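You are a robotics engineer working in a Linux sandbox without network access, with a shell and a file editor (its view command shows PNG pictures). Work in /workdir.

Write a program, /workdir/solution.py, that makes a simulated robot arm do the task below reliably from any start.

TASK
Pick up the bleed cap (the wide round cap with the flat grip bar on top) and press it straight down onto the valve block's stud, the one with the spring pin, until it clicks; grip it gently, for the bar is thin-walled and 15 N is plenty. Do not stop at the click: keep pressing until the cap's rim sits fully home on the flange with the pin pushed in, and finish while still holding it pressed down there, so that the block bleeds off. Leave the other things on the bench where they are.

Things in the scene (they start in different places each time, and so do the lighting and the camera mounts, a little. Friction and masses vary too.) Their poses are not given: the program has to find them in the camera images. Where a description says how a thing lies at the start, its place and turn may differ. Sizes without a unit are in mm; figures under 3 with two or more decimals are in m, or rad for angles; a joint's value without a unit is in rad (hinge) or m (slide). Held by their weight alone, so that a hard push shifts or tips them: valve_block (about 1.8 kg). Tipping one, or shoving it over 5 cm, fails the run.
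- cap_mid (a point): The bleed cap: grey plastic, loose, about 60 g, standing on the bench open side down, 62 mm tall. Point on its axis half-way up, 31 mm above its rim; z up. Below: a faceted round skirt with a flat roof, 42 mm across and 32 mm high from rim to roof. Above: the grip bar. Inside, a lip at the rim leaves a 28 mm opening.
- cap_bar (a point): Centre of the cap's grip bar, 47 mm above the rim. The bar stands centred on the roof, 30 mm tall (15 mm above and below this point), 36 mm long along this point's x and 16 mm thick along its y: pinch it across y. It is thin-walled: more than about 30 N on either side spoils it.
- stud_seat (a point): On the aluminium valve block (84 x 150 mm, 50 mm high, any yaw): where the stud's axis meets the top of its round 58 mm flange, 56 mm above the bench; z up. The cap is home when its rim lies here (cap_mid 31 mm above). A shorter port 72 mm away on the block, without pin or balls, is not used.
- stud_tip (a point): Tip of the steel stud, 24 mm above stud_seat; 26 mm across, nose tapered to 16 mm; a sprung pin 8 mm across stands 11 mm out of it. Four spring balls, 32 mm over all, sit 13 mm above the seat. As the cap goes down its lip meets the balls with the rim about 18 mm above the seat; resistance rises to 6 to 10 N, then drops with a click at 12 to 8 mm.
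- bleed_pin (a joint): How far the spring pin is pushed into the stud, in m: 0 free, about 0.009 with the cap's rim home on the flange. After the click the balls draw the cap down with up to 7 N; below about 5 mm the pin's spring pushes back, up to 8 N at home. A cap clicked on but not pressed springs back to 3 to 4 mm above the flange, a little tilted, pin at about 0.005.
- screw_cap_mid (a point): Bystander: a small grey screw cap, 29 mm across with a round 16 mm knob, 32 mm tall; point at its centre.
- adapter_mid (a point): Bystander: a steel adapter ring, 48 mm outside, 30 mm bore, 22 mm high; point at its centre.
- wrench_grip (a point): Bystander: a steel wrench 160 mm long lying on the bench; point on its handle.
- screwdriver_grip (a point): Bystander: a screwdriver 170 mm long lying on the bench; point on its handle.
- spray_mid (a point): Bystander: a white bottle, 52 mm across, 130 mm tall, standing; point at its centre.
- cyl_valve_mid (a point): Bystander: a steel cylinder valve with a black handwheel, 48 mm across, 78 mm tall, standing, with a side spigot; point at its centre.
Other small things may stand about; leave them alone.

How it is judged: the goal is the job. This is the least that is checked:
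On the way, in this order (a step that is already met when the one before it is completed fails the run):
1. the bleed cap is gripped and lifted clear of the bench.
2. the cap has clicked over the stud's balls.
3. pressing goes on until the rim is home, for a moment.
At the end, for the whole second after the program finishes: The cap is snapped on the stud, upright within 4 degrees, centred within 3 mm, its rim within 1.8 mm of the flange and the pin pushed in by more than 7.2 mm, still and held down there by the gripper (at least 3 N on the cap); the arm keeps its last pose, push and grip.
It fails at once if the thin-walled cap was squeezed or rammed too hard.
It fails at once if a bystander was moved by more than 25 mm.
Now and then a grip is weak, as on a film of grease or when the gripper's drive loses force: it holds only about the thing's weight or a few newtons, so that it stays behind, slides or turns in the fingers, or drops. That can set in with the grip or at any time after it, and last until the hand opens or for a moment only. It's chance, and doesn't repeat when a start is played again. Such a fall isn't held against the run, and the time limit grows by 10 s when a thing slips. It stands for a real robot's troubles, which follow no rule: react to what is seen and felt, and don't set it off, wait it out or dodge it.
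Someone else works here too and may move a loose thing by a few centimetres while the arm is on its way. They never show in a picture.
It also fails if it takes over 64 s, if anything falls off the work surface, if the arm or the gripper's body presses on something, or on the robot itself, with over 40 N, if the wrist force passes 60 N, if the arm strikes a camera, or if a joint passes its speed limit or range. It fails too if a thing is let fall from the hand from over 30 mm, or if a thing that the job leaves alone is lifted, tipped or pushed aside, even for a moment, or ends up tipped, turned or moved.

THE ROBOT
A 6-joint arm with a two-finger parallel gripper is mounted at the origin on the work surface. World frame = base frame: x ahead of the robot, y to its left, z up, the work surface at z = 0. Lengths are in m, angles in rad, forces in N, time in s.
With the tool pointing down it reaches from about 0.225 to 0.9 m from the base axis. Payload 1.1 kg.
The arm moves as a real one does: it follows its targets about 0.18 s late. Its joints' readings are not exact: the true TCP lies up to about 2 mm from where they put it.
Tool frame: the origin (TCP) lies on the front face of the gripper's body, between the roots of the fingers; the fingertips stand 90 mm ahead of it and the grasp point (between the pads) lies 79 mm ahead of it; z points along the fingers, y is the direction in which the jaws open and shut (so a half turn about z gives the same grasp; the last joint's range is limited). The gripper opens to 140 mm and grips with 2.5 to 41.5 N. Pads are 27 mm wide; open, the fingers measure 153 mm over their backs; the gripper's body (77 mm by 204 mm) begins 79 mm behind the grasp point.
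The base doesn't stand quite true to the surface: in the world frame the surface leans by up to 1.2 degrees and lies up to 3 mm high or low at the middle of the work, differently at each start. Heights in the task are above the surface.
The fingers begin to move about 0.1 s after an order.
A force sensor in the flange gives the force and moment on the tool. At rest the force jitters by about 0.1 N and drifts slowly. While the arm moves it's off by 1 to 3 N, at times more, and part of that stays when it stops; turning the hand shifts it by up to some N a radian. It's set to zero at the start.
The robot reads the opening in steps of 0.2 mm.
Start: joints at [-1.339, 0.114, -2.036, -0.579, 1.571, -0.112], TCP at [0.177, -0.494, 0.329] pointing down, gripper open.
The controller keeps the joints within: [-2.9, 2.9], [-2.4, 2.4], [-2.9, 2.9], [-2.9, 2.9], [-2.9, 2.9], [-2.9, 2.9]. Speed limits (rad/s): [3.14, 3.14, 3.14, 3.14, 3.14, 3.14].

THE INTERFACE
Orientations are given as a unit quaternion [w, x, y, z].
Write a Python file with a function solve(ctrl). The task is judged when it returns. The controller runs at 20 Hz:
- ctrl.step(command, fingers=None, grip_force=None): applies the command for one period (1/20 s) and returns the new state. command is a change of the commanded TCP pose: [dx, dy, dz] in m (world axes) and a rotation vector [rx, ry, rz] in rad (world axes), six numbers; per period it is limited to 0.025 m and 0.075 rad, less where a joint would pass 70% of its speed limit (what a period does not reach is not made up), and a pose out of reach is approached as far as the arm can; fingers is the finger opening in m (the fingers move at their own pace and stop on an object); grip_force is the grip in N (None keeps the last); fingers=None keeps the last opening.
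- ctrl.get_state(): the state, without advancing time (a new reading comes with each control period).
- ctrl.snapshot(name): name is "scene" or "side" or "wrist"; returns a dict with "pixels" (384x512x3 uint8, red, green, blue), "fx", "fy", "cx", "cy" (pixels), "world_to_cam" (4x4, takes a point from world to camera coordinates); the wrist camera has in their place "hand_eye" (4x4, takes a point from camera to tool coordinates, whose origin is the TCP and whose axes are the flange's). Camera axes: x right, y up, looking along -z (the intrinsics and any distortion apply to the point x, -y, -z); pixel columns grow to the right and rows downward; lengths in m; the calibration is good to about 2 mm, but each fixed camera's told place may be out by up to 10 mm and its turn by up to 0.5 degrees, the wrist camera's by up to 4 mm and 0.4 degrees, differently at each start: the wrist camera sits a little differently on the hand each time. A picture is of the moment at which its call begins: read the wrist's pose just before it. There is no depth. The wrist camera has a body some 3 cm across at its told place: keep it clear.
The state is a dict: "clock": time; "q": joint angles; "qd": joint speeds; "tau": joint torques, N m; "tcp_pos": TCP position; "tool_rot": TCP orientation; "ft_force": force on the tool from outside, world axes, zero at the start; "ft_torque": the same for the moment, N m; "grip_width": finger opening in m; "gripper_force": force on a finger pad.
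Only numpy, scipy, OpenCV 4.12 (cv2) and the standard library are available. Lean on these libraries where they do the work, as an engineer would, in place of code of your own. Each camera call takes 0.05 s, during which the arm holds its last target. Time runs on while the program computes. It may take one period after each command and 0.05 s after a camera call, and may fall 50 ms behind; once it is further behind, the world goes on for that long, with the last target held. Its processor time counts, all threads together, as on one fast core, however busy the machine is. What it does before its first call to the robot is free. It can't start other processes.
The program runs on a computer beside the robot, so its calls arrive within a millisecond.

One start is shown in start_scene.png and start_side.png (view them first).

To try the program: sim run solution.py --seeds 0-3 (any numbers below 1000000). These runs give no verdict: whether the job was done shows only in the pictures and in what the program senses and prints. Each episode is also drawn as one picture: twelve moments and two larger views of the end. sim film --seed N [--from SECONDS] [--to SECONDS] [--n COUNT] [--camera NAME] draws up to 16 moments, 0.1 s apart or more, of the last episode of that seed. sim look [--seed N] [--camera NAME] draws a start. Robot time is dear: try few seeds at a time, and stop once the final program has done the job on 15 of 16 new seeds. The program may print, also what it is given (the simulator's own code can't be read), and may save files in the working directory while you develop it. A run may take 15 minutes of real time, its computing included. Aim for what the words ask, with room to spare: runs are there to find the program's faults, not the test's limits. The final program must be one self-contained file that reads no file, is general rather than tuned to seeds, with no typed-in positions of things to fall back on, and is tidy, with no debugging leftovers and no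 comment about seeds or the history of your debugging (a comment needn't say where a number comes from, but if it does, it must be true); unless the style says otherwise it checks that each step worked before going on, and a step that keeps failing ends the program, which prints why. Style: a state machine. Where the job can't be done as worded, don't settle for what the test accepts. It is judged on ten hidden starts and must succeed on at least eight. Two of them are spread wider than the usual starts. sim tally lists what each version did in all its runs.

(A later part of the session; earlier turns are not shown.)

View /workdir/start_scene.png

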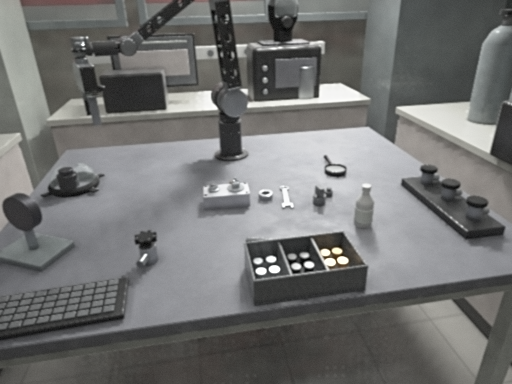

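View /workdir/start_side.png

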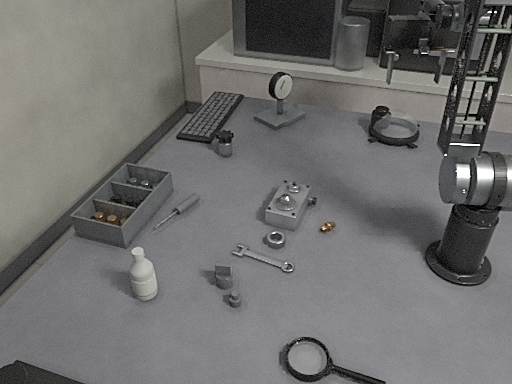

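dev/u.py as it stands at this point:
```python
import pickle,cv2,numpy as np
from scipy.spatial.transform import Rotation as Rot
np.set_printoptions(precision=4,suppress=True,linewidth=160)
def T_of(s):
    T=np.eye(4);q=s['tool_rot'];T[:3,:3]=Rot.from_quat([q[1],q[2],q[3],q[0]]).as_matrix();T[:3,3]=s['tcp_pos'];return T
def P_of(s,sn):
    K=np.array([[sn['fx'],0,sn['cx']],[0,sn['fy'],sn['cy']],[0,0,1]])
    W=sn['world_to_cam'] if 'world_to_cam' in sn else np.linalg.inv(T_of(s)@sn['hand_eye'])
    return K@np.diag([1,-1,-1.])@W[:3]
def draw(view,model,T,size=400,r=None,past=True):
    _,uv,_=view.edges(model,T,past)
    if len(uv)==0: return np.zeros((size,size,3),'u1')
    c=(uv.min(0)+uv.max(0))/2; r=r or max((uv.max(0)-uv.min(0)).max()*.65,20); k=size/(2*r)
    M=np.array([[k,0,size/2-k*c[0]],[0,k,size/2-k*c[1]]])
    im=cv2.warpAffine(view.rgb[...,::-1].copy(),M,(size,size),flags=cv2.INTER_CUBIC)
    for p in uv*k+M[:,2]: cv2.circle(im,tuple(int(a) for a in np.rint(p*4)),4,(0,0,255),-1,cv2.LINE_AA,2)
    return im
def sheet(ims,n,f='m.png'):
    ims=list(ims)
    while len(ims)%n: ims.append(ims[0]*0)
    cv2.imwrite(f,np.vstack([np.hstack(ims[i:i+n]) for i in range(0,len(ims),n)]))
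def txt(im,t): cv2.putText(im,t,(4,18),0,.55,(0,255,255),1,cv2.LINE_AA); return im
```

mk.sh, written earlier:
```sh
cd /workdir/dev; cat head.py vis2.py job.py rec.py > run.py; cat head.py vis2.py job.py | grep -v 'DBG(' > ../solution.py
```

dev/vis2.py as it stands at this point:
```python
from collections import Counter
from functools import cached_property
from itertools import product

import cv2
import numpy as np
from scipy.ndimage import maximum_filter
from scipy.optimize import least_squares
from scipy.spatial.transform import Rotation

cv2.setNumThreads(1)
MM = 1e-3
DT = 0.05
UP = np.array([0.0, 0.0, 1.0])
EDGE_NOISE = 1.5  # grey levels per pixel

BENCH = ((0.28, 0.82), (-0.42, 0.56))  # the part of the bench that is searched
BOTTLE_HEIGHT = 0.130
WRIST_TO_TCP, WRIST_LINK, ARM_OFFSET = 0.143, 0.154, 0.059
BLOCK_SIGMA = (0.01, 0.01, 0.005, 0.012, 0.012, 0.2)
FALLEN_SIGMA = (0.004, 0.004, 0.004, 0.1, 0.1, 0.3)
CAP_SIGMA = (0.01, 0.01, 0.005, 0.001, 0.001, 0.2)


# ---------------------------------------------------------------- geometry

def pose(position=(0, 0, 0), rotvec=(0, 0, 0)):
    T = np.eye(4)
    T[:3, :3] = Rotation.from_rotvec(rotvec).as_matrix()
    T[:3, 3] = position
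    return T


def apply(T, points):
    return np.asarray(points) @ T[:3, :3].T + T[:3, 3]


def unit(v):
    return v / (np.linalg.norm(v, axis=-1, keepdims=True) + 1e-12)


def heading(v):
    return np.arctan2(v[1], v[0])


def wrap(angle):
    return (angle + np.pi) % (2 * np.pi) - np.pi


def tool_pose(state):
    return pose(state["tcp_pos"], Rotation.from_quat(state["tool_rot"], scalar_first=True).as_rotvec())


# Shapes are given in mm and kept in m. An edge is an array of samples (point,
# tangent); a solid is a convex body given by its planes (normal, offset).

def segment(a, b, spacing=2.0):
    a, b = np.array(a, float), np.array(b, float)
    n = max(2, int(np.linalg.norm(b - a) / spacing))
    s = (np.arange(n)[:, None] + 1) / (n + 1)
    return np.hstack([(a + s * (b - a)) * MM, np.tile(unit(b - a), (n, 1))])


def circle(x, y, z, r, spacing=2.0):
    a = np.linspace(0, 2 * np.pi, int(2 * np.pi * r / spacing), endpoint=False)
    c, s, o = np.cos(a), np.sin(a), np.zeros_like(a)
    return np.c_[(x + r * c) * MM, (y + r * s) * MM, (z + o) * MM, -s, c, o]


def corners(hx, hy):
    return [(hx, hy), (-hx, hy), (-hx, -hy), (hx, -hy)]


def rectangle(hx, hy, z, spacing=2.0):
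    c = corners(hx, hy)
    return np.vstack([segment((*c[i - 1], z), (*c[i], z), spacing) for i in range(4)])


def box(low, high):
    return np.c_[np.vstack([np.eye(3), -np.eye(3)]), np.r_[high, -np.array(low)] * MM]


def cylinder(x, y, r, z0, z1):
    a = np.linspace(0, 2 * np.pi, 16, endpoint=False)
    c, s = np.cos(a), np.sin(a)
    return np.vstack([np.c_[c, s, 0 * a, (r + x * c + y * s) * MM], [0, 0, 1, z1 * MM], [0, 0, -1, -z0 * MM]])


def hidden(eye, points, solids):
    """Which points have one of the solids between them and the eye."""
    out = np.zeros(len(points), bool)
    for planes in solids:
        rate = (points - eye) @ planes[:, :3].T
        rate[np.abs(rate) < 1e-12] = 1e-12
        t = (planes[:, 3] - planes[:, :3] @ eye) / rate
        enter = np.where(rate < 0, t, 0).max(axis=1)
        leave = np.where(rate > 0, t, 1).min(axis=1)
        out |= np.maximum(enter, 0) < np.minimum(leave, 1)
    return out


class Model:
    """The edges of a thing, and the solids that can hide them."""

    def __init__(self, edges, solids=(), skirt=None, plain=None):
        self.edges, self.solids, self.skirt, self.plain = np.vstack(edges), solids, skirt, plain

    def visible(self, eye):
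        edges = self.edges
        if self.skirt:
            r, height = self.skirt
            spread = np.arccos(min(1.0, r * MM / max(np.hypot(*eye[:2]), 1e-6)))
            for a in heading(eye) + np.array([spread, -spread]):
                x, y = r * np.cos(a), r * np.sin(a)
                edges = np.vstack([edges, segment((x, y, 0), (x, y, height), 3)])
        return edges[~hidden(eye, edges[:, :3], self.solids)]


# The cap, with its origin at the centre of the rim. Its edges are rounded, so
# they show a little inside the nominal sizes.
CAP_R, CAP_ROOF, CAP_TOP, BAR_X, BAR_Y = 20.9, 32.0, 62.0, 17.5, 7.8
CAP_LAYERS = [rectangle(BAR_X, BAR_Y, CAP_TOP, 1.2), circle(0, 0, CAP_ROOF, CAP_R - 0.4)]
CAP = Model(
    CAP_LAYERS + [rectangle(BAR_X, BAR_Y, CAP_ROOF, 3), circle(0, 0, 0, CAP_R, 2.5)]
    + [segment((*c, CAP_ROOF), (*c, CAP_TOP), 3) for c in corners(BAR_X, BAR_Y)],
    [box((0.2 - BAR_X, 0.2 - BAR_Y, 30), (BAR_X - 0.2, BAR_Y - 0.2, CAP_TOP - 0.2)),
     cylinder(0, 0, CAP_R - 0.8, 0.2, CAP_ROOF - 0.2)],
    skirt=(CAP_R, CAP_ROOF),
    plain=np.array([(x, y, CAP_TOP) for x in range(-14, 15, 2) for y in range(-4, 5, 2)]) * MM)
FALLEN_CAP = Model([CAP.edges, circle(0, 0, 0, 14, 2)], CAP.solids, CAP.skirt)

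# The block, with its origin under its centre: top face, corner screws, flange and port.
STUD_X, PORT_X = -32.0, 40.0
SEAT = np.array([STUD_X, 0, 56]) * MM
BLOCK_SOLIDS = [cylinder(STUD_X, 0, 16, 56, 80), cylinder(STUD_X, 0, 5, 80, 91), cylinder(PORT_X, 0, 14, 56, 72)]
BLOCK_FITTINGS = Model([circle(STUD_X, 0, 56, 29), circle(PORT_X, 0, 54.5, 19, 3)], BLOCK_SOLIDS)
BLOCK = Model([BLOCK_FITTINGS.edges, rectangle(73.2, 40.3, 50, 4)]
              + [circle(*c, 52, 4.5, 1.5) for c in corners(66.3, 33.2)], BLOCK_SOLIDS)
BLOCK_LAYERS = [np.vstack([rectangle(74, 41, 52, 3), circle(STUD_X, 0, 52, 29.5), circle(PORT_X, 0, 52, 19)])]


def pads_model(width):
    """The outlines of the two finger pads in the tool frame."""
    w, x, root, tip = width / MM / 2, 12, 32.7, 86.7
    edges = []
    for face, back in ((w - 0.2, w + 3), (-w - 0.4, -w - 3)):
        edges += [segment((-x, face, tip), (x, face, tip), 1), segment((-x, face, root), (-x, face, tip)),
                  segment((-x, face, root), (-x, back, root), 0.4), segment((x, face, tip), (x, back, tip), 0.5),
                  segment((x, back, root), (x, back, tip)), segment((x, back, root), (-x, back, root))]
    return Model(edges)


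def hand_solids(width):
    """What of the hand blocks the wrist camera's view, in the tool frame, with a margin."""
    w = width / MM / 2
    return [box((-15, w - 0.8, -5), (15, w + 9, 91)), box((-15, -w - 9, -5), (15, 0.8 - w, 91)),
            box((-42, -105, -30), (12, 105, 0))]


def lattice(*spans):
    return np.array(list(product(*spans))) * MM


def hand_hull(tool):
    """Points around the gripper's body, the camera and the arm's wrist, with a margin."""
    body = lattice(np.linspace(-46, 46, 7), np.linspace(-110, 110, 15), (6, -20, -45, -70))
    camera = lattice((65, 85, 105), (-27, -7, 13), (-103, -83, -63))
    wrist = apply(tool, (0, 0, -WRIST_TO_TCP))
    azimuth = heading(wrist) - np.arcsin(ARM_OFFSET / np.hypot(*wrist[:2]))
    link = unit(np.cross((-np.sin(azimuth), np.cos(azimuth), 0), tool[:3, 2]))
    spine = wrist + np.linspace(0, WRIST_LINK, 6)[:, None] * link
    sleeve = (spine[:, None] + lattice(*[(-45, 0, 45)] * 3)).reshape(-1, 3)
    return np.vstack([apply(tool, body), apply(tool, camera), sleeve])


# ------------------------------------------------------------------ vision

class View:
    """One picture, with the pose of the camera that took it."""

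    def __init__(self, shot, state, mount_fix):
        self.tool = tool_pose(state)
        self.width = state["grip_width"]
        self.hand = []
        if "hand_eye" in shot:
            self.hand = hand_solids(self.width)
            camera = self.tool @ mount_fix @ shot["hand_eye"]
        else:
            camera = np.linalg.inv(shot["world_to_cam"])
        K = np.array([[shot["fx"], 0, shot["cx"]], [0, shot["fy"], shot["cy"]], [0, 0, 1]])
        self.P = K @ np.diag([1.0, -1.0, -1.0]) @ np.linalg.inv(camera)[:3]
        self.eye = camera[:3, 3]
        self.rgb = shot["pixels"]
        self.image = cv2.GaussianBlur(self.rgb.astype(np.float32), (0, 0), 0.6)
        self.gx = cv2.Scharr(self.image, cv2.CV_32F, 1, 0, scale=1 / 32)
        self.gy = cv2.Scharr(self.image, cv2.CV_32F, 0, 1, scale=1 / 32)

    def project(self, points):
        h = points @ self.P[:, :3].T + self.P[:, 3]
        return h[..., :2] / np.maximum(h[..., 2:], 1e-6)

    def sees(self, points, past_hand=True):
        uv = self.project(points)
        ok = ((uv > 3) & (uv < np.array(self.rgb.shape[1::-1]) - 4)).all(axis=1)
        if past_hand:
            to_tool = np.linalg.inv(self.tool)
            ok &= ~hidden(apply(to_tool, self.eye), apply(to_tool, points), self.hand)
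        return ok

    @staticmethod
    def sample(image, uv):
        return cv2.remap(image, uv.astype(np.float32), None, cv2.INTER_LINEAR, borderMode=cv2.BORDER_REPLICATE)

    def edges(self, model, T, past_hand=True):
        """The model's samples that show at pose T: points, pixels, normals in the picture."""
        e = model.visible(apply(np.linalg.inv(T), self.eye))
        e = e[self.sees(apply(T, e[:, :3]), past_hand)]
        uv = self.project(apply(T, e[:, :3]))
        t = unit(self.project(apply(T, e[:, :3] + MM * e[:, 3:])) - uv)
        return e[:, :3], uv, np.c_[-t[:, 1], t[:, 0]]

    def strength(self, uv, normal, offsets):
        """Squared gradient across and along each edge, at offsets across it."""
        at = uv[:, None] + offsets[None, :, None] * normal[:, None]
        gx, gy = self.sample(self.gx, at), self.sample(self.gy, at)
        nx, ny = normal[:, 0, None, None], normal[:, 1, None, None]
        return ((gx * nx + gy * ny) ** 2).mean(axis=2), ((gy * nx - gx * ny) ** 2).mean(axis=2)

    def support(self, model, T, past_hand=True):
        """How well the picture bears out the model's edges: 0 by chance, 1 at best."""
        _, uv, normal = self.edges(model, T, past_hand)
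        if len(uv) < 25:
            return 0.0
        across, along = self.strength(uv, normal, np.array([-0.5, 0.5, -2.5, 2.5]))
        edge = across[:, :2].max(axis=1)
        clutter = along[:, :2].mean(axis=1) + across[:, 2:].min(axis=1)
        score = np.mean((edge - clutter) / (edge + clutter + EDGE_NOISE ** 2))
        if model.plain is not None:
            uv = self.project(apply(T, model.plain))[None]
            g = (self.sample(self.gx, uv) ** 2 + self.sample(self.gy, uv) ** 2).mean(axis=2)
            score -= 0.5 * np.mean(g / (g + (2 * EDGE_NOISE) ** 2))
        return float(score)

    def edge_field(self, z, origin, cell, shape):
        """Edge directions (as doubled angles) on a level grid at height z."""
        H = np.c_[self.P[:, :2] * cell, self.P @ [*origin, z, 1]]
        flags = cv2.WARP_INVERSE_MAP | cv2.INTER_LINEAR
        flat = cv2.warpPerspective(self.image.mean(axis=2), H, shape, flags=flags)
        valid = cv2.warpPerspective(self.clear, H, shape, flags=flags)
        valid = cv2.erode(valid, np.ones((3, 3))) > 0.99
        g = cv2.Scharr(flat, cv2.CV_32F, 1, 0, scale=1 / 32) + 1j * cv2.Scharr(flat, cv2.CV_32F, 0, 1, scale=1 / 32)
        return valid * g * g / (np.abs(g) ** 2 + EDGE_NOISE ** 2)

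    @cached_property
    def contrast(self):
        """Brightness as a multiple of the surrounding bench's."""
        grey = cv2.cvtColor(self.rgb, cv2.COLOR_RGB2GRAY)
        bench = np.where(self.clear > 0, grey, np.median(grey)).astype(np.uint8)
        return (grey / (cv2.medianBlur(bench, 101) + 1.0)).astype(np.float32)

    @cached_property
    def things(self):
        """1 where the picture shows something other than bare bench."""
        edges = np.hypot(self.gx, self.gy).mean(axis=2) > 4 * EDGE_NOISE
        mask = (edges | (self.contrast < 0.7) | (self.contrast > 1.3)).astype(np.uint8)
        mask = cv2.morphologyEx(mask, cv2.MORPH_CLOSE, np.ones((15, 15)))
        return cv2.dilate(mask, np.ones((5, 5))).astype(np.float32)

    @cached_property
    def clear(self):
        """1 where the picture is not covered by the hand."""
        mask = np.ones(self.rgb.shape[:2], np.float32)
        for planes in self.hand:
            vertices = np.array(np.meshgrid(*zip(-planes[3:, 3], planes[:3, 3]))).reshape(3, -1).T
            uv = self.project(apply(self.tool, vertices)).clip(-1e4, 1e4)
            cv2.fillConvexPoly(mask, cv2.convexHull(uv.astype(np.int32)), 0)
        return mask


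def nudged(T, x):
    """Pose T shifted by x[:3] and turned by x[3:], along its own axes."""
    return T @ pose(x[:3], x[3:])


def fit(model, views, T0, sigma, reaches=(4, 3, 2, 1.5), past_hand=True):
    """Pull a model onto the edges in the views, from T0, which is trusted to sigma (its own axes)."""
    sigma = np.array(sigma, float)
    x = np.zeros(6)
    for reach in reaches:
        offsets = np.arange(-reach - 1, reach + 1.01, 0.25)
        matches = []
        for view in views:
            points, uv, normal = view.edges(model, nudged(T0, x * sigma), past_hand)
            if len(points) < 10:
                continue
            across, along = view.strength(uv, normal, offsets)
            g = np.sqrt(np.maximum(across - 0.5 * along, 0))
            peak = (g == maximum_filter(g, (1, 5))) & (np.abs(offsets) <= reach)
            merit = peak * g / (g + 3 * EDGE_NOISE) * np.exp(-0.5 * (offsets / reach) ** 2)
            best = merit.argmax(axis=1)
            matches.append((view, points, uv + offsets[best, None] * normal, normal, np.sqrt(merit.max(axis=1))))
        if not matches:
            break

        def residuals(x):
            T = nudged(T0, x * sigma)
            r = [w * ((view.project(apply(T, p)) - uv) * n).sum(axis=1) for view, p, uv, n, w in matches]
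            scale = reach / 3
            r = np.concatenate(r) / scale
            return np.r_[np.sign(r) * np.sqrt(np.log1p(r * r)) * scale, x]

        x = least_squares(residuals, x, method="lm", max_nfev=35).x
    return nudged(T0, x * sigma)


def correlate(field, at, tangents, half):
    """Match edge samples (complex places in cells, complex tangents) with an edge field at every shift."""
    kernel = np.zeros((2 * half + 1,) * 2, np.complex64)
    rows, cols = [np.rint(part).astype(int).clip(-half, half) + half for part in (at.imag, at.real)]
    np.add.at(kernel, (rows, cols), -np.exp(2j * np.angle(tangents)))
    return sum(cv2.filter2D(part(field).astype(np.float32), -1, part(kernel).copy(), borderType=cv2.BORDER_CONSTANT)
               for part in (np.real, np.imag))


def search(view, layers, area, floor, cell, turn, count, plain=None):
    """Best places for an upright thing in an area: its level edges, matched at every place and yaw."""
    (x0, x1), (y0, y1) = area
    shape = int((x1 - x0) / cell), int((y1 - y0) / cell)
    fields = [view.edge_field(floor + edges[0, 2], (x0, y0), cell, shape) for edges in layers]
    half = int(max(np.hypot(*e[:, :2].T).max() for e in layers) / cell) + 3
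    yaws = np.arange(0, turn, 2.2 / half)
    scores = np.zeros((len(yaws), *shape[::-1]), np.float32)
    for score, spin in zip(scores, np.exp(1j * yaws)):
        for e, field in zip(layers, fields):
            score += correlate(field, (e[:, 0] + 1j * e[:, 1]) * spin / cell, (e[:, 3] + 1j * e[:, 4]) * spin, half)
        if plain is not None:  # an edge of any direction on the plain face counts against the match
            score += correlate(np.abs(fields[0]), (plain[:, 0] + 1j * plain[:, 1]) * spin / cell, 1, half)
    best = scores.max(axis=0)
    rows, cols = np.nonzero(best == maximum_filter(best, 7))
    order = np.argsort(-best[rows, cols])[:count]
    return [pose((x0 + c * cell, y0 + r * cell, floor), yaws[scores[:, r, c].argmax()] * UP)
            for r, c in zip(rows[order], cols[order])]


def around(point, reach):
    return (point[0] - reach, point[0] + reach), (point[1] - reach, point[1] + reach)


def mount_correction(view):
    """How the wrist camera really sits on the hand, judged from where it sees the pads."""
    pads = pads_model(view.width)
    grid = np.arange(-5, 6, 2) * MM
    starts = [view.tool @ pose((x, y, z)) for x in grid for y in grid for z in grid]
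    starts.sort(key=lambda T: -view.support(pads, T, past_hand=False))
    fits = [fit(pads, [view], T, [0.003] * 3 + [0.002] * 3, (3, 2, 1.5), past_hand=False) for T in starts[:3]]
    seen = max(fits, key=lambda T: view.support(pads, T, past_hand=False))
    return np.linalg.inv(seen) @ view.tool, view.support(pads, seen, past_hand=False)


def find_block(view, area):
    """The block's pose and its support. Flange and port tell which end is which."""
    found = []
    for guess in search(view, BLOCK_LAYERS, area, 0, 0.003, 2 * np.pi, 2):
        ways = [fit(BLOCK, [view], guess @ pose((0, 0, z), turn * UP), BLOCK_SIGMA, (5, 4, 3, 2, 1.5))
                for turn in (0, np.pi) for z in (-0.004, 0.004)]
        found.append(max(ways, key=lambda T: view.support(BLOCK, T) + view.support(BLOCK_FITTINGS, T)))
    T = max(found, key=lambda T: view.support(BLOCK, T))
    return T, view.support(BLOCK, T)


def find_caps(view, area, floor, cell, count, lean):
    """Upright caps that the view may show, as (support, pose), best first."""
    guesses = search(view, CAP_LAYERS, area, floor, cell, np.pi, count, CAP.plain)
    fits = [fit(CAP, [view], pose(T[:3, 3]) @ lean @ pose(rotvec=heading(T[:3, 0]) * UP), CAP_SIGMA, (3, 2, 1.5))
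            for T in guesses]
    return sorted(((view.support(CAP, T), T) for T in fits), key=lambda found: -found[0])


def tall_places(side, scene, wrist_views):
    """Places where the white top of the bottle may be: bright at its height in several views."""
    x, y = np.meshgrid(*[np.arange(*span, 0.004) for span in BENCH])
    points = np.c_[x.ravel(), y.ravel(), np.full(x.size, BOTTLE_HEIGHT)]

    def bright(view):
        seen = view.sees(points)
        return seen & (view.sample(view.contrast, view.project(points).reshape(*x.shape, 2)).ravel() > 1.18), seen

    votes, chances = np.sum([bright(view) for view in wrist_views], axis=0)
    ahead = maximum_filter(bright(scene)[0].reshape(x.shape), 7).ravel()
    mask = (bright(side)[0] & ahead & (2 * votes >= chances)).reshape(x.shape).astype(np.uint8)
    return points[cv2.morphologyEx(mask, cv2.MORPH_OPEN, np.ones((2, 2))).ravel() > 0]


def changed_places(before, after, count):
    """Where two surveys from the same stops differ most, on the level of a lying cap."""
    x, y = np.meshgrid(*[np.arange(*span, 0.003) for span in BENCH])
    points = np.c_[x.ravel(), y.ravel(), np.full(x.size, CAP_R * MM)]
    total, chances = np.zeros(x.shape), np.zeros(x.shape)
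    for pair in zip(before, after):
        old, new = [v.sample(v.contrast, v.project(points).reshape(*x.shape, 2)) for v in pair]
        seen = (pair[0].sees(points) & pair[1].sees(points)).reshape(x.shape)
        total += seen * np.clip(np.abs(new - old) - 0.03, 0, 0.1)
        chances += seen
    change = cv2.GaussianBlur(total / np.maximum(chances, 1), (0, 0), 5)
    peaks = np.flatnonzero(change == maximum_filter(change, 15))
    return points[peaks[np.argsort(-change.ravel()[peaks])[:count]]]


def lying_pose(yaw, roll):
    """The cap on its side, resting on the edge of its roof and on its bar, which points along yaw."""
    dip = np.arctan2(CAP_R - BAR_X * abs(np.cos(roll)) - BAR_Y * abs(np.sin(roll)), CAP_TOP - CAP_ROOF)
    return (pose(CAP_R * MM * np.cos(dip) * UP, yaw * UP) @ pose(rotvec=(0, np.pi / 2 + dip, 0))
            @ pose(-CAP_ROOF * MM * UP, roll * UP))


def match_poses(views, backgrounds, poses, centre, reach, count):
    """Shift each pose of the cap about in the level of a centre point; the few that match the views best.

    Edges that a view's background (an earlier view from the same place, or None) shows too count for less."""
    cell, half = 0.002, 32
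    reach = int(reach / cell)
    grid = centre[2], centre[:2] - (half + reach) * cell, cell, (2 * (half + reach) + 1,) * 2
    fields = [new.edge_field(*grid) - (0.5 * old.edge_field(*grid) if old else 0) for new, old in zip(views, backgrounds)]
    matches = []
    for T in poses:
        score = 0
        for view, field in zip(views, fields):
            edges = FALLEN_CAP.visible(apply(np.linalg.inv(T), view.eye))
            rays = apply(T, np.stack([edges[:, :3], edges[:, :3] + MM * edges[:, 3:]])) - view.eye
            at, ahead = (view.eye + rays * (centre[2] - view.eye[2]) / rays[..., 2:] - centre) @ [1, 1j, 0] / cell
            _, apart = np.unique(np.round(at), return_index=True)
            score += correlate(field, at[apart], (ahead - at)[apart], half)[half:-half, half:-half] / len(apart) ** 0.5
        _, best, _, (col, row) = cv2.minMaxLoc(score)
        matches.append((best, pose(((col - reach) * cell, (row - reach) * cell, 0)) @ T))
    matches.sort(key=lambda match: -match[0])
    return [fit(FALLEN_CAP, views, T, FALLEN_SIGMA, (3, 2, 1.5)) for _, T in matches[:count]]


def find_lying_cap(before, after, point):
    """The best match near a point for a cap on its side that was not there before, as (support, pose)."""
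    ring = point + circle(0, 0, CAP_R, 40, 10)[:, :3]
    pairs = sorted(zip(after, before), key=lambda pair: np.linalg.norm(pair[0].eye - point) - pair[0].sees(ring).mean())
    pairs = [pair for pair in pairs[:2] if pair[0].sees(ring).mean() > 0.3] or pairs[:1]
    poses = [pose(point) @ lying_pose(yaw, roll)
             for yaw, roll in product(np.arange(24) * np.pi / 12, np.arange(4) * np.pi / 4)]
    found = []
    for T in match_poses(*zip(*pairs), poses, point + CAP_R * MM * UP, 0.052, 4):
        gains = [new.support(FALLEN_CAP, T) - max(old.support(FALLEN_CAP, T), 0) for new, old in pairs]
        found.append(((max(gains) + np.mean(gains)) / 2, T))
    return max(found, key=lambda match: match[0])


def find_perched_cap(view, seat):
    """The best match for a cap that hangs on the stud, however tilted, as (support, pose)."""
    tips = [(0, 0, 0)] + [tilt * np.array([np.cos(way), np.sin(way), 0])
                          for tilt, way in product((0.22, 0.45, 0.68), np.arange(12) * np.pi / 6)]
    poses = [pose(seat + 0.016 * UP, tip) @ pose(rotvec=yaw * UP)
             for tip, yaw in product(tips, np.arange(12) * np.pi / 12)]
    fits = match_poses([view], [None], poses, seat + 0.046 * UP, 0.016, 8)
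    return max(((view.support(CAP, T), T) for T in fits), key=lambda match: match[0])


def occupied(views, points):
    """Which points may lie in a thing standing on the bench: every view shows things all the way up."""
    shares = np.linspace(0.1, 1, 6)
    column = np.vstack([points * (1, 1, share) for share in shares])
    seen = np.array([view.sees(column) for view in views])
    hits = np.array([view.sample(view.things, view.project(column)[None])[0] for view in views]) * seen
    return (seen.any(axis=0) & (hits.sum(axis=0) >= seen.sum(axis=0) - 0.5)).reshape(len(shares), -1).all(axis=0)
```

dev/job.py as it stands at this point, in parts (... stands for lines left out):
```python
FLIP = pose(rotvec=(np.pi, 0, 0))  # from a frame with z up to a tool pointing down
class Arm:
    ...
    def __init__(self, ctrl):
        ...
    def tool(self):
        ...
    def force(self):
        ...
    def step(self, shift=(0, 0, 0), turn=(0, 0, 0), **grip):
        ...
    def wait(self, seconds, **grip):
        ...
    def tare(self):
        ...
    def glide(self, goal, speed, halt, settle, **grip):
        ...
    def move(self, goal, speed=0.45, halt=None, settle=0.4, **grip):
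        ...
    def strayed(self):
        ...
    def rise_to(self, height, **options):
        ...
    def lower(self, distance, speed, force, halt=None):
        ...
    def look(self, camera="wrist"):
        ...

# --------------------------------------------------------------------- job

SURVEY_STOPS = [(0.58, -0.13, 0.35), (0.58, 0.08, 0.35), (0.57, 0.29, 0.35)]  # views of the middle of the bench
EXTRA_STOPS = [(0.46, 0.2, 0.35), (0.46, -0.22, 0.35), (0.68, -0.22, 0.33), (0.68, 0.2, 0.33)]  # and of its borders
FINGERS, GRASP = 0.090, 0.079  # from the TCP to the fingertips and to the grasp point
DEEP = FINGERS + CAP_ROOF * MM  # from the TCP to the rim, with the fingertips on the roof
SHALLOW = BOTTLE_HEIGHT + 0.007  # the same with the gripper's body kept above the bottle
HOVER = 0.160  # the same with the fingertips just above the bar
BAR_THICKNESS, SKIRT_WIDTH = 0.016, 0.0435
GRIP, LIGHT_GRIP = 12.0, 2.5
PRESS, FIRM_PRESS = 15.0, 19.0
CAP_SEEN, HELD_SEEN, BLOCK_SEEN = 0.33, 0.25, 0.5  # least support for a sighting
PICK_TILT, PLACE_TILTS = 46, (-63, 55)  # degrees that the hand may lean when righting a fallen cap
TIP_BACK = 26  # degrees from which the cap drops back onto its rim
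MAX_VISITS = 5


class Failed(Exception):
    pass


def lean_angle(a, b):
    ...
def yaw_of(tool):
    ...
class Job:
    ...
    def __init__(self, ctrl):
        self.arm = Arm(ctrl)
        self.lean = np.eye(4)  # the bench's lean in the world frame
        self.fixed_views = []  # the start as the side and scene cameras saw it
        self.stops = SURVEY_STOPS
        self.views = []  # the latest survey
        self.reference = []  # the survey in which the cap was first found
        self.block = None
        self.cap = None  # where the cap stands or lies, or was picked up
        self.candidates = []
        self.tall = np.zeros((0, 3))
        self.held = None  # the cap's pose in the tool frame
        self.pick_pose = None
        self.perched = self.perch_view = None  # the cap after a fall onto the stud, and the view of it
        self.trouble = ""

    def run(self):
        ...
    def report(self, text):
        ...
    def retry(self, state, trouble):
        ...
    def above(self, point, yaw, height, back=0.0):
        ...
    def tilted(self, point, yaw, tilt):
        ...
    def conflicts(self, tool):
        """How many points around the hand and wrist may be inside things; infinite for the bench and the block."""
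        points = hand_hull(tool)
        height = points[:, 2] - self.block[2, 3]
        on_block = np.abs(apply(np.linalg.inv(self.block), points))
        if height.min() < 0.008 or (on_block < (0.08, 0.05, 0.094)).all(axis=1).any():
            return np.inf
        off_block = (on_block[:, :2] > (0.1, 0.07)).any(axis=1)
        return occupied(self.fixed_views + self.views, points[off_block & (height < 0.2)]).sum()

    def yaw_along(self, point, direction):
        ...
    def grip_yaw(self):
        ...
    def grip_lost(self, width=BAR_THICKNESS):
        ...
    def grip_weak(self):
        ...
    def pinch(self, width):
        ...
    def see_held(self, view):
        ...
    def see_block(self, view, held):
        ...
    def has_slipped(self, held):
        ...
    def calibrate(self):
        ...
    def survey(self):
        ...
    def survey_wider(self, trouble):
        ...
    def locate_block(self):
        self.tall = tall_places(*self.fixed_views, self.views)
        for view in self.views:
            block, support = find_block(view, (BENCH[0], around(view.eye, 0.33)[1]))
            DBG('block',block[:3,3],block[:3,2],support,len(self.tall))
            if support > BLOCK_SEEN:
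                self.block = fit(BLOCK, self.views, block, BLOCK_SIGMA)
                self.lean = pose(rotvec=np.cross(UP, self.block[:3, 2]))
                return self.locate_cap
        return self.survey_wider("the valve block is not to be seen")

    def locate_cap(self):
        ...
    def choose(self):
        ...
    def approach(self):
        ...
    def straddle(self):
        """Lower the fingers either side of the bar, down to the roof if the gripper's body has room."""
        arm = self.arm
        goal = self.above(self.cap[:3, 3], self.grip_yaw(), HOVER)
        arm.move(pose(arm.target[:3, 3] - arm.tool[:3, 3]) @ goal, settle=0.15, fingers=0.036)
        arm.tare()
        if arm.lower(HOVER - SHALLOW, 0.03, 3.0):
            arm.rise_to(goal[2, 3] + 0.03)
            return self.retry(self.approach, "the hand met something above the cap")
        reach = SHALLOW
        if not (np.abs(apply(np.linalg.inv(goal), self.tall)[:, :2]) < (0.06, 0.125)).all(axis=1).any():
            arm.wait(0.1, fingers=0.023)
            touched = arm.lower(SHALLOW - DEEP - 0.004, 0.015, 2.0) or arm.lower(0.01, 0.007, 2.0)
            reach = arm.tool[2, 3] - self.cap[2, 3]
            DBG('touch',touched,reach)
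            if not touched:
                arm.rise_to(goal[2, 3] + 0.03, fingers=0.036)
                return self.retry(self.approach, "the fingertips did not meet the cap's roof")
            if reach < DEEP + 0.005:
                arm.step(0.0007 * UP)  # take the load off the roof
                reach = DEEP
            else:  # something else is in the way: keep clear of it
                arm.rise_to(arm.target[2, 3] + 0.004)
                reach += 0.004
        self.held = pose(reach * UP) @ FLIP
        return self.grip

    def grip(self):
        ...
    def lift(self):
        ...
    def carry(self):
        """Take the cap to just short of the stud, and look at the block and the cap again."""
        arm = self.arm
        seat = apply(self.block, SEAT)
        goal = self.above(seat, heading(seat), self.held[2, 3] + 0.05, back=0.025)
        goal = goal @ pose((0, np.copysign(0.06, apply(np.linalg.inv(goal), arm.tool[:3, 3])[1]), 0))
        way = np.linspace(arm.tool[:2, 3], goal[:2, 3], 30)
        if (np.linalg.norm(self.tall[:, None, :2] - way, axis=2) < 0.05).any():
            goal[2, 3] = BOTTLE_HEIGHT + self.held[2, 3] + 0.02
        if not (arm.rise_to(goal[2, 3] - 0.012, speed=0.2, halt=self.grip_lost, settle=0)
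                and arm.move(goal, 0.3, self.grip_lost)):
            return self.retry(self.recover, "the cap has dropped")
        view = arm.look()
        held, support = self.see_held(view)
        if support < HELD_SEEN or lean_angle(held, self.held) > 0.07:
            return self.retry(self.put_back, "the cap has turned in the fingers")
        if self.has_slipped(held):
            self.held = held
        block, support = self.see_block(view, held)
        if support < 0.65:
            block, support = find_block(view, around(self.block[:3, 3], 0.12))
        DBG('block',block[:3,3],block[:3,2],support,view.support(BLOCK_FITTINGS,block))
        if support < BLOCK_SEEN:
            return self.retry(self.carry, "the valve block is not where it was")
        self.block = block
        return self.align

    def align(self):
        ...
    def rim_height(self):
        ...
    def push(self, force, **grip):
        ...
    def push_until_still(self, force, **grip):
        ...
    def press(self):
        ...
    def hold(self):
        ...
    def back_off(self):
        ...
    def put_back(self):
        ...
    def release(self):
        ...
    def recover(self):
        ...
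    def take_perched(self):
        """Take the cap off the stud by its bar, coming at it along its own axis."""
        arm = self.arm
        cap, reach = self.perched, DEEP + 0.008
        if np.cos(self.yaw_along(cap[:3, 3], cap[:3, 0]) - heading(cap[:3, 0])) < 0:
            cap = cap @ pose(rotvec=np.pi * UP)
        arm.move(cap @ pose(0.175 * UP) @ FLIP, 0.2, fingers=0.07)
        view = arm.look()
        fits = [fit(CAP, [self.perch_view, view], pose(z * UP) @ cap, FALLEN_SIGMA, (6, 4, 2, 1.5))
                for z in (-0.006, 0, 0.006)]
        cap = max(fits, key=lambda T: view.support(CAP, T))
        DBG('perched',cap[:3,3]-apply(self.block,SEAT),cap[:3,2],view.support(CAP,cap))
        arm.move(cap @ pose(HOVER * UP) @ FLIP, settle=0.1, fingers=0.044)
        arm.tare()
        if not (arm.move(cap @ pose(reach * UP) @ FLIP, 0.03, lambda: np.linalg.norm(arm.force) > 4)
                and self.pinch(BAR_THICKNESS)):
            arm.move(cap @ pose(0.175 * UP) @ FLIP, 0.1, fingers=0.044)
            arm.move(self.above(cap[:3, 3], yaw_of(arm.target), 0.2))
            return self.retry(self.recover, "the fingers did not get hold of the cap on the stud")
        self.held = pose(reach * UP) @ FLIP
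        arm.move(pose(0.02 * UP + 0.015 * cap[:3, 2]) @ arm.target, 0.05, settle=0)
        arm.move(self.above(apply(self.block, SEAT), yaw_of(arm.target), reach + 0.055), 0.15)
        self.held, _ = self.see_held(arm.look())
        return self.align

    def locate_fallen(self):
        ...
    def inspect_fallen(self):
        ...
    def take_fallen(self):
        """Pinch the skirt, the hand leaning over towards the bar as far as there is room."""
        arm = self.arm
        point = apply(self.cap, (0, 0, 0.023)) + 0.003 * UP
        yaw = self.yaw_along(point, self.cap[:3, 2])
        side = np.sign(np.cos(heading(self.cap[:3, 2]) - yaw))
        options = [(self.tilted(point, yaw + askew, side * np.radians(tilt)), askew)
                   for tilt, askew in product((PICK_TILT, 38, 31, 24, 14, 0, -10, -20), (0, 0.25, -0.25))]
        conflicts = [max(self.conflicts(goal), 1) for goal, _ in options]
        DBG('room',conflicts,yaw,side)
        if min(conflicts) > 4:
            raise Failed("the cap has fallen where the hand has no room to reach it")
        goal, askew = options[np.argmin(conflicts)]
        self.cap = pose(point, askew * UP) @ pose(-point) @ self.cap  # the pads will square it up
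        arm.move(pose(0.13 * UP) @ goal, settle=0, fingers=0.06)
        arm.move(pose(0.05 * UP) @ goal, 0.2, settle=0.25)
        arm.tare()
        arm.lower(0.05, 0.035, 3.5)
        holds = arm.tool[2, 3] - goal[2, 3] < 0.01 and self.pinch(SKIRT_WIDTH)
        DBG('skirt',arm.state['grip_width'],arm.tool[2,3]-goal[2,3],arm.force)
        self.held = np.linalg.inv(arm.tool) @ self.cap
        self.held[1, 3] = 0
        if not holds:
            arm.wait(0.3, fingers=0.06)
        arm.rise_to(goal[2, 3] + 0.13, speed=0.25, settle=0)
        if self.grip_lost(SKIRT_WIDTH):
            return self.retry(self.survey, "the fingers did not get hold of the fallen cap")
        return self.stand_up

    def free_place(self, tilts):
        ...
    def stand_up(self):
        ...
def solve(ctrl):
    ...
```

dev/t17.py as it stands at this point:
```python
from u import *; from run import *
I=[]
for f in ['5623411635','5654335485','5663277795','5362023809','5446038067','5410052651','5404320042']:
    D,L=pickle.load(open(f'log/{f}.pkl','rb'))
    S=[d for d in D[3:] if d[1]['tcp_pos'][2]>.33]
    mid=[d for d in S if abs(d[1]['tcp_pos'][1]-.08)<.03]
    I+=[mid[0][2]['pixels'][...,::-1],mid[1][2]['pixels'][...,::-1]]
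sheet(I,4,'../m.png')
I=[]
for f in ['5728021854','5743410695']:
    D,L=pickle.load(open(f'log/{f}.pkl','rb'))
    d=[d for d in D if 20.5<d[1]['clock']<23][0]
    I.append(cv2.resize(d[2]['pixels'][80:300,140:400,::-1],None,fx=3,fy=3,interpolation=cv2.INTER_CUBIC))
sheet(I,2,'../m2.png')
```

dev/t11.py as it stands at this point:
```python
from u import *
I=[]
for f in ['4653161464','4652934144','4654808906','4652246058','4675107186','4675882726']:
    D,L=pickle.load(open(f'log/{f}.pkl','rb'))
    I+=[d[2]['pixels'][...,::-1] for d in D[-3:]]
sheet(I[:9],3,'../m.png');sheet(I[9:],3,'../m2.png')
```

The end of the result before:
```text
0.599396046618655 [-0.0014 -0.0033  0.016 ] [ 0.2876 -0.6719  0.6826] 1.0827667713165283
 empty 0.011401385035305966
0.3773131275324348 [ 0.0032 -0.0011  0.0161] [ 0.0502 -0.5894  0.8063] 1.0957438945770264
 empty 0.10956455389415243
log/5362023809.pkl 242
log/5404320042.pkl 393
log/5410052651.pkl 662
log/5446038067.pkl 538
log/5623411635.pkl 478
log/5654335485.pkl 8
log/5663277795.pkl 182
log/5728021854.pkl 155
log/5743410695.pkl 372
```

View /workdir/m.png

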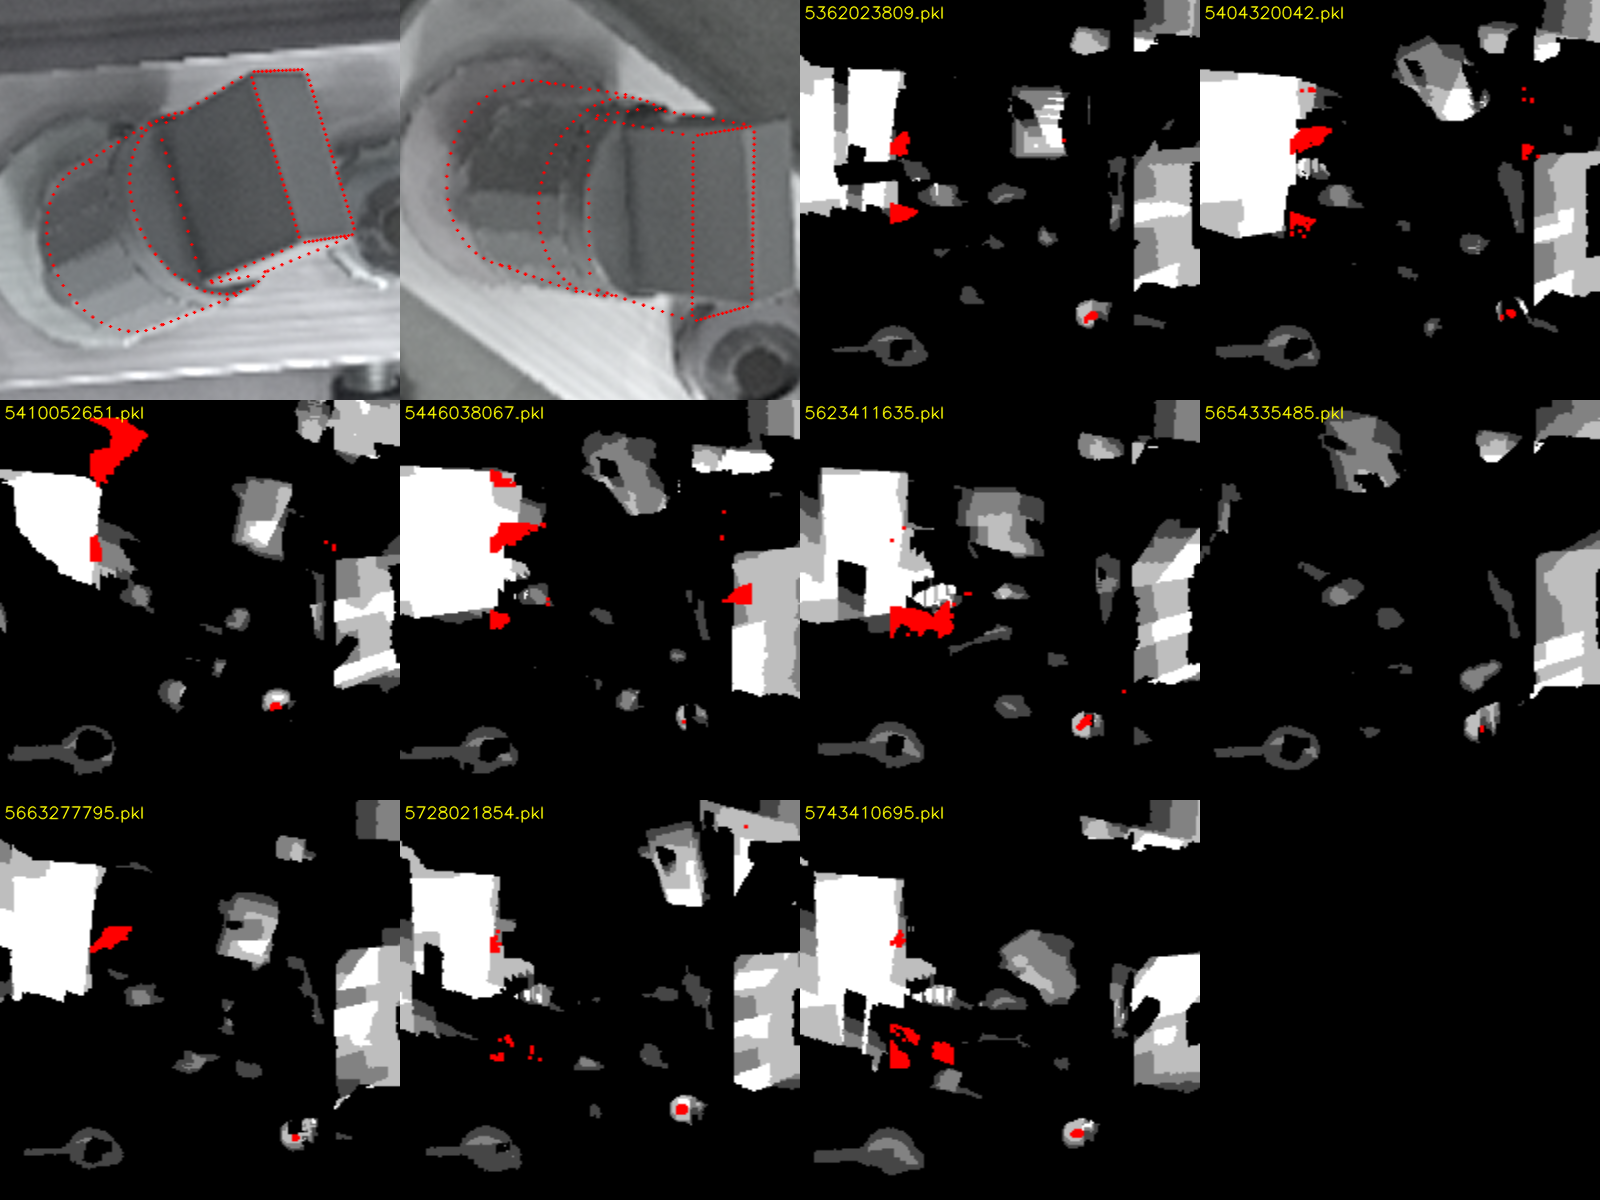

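```bash
cd /workdir/dev; python3 - <<'E'
s=open('vis2.py').read()
a=s.index("def tall_places(");b=s.index("def changed_places")
s=s[:a]+'''def find_bottle(fixed_views, wrist_views):
    """The top of the white bottle: the place with a bright column in the fixed views and a bright top from above."""
    x, y = np.meshgrid(*[np.arange(*span, 0.004) for span in BENCH])

    def brightness(view, z):
        points = np.stack([x, y, np.full(x.shape, z)], axis=-1)
        return np.clip(view.sample(view.contrast, view.project(points)) - 1, -0.1, 0.5)

    side, scene = [np.mean([brightness(view, z) for z in np.linspace(0.01, BOTTLE_HEIGHT - 0.005, 7)], axis=0)
                   for view in fixed_views]
    tops = np.c_[x.ravel(), y.ravel(), np.full(x.size, BOTTLE_HEIGHT)]
    seen = np.array([view.sees(tops).reshape(x.shape) for view in wrist_views])
    above = (seen * [brightness(view, BOTTLE_HEIGHT) for view in wrist_views]).sum(axis=0) / (seen.sum(axis=0) + 0.3)
    score = cv2.GaussianBlur(side + 0.3 * scene + 0.6 * above, (0, 0), 1.5)
    DBG('bottle',tops[score.argmax()],score.max(),score.ravel()[np.linalg.norm(tops-tops[score.argmax()],axis=1)>.07].max())
    return tops[score.argmax()]


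'''+s[b:]
s=s.replace("(0.22, 0.45, 0.68)","(0.25, 0.55, 0.82)")
open('vis2.py','w').write(s)
s=open('job.py').read()
s=s.replace("self.tall = np.zeros((0, 3))","self.bottle = None").replace("self.tall = tall_places(*self.fixed_views, self.views)","self.bottle = find_bottle(self.fixed_views, self.views)").replace(",len(self.tall)","")
s=s.replace("if not (np.abs(apply(np.linalg.inv(goal), self.tall)[:, :2]) < (0.06, 0.125)).all(axis=1).any():","if (np.abs(apply(np.linalg.inv(goal), self.bottle)[:2]) > BODY_HALF_SIZE + 0.035).any():")
s=s.replace("(np.linalg.norm(self.tall[:, None, :2] - way, axis=2) < 0.05).any()","np.linalg.norm(self.bottle[:2] - way, axis=1).min() < 0.07")
s=s.replace("HOVER = 0.160","BODY_HALF_SIZE = np.array([0.039, 0.102])\nHOVER = 0.160").replace("SHALLOW = BOTTLE_HEIGHT + 0.007  # the same with the gripper's body kept above the bottle\nBODY_HALF_SIZE = np.array([0.039, 0.102])\nHOVER = 0.160  # the same with the fingertips just above the bar\n","SHALLOW = BOTTLE_HEIGHT + 0.007  # the same with the gripper's body kept above the bottle\nHOVER = 0.160  # the same with the fingertips just above the bar\nBODY_HALF_SIZE = np.array([0.039, 0.102])\n")
s=s.replace('''        if height.min() < 0.008 or (on_block < (0.08, 0.05, 0.094)).all(axis=1).any():
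''','''        in_bottle = (np.linalg.norm((points - self.bottle)[:, :2], axis=1) < 0.035) & (height < BOTTLE_HEIGHT + 0.005)
        if height.min() < 0.008 or in_bottle.any() or (on_block < (0.08, 0.05, 0.094)).all(axis=1).any():
''').replace("infinite for the bench and the block.","infinite for bench, block and bottle.")
s=s.replace('''        arm.move(cap @ pose(0.175 * UP) @ FLIP, 0.2, fingers=0.07)
''','''        if self.conflicts(cap @ pose(reach * UP) @ FLIP) > MAX_CONFLICTS:
            raise Failed("the cap hangs on the stud where the hand has no room to reach it")
        arm.move(cap @ pose(0.175 * UP) @ FLIP, 0.2, fingers=0.07)
''').replace("min(conflicts) > 4","min(conflicts) > MAX_CONFLICTS").replace("MAX_VISITS = 5\n","MAX_CONFLICTS = 6  # up to so many are put down to the hull's margin and to shadows\nMAX_VISITS = 5\n")
open('job.py','w').write(s)
E
sh mk.sh
cat > t19.py <<'E'
from u import *; from run import *; import glob,time
I=[]
for f in ['5728021854','5743410695']:
    D,L=pickle.load(open(f'log/{f}.pkl','rb'));F,_=mount_correction(View(D[2][2],D[2][1],np.eye(4)))
    B=find_block(View(D[3][2],D[3][1],F),(BENCH[0],(-.45,.2)))[0];seat=apply(B,SEAT)
    d=[d for d in D if 20.5<d[1]['clock']<23][0];v=View(d[2],d[1],F);t=time.time()
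    s,T=find_perched_cap(v,seat);print(s,T[:3,3]-seat,T[:3,2],time.time()-t);I.append(draw(v,CAP,T,240))
for f in sorted(glob.glob('log/*.pkl'))[2:]:
    D,L=pickle.load(open(f,'rb'))
    if D[1][0]=='scene': V=[View(d[2],d[1],np.eye(4)) for d in D[:6]];b=find_bottle(V[:2],V[3:6]);w=V[5]
    else:
        continue
    p=w.project(b);im=cv2.getRectSubPix(w.rgb[...,::-1].copy(),(120,120),tuple(map(float,p.clip(0,511))));im=cv2.resize(im,(240,240));cv2.circle(im,(120,120),3,(0,0,255),-1);I.append(im)
sheet(I,6,'../m.png')
E
python3 t19.py
```

View /workdir/m.png

```text
0.43948625864129476 [ 0.0118 -0.001   0.0184] [ 0.0578 -0.7044  0.7074] 0.9619617462158203
0.5731972597923367 [-0.0005 -0.0029  0.0162] [ 0.1026 -0.7323  0.6732] 0.9611523151397705
        . bottle [0.656 0.316 0.13 ] 0.5439 0.2271
        . bottle [0.652 0.284 0.13 ] 0.4888 0.3465
        . bottle [0.716 0.324 0.13 ] 0.5127 0.2768
        . bottle [0.684 0.308 0.13 ] 0.4158 0.2263
        . bottle [0.672 0.3   0.13 ] 0.5506 0.2461
        . bottle [0.712 0.292 0.13 ] 0.4664 0.264
        . bottle [0.648 0.268 0.13 ] 0.4625 0.2565
        . bottle [ 0.42  -0.104  0.13 ] 0.3144 0.3069
        . bottle [0.66  0.316 0.13 ] 0.5806 0.3636
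        . bottle [0.648 0.332 0.13 ] 0.5654 0.2853
        . bottle [0.68  0.348 0.13 ] 0.5844 0.2556
        . bottle [0.66  0.276 0.13 ] 0.572 0.2284
        . bottle [0.644 0.336 0.13 ] 0.6299 0.322
```

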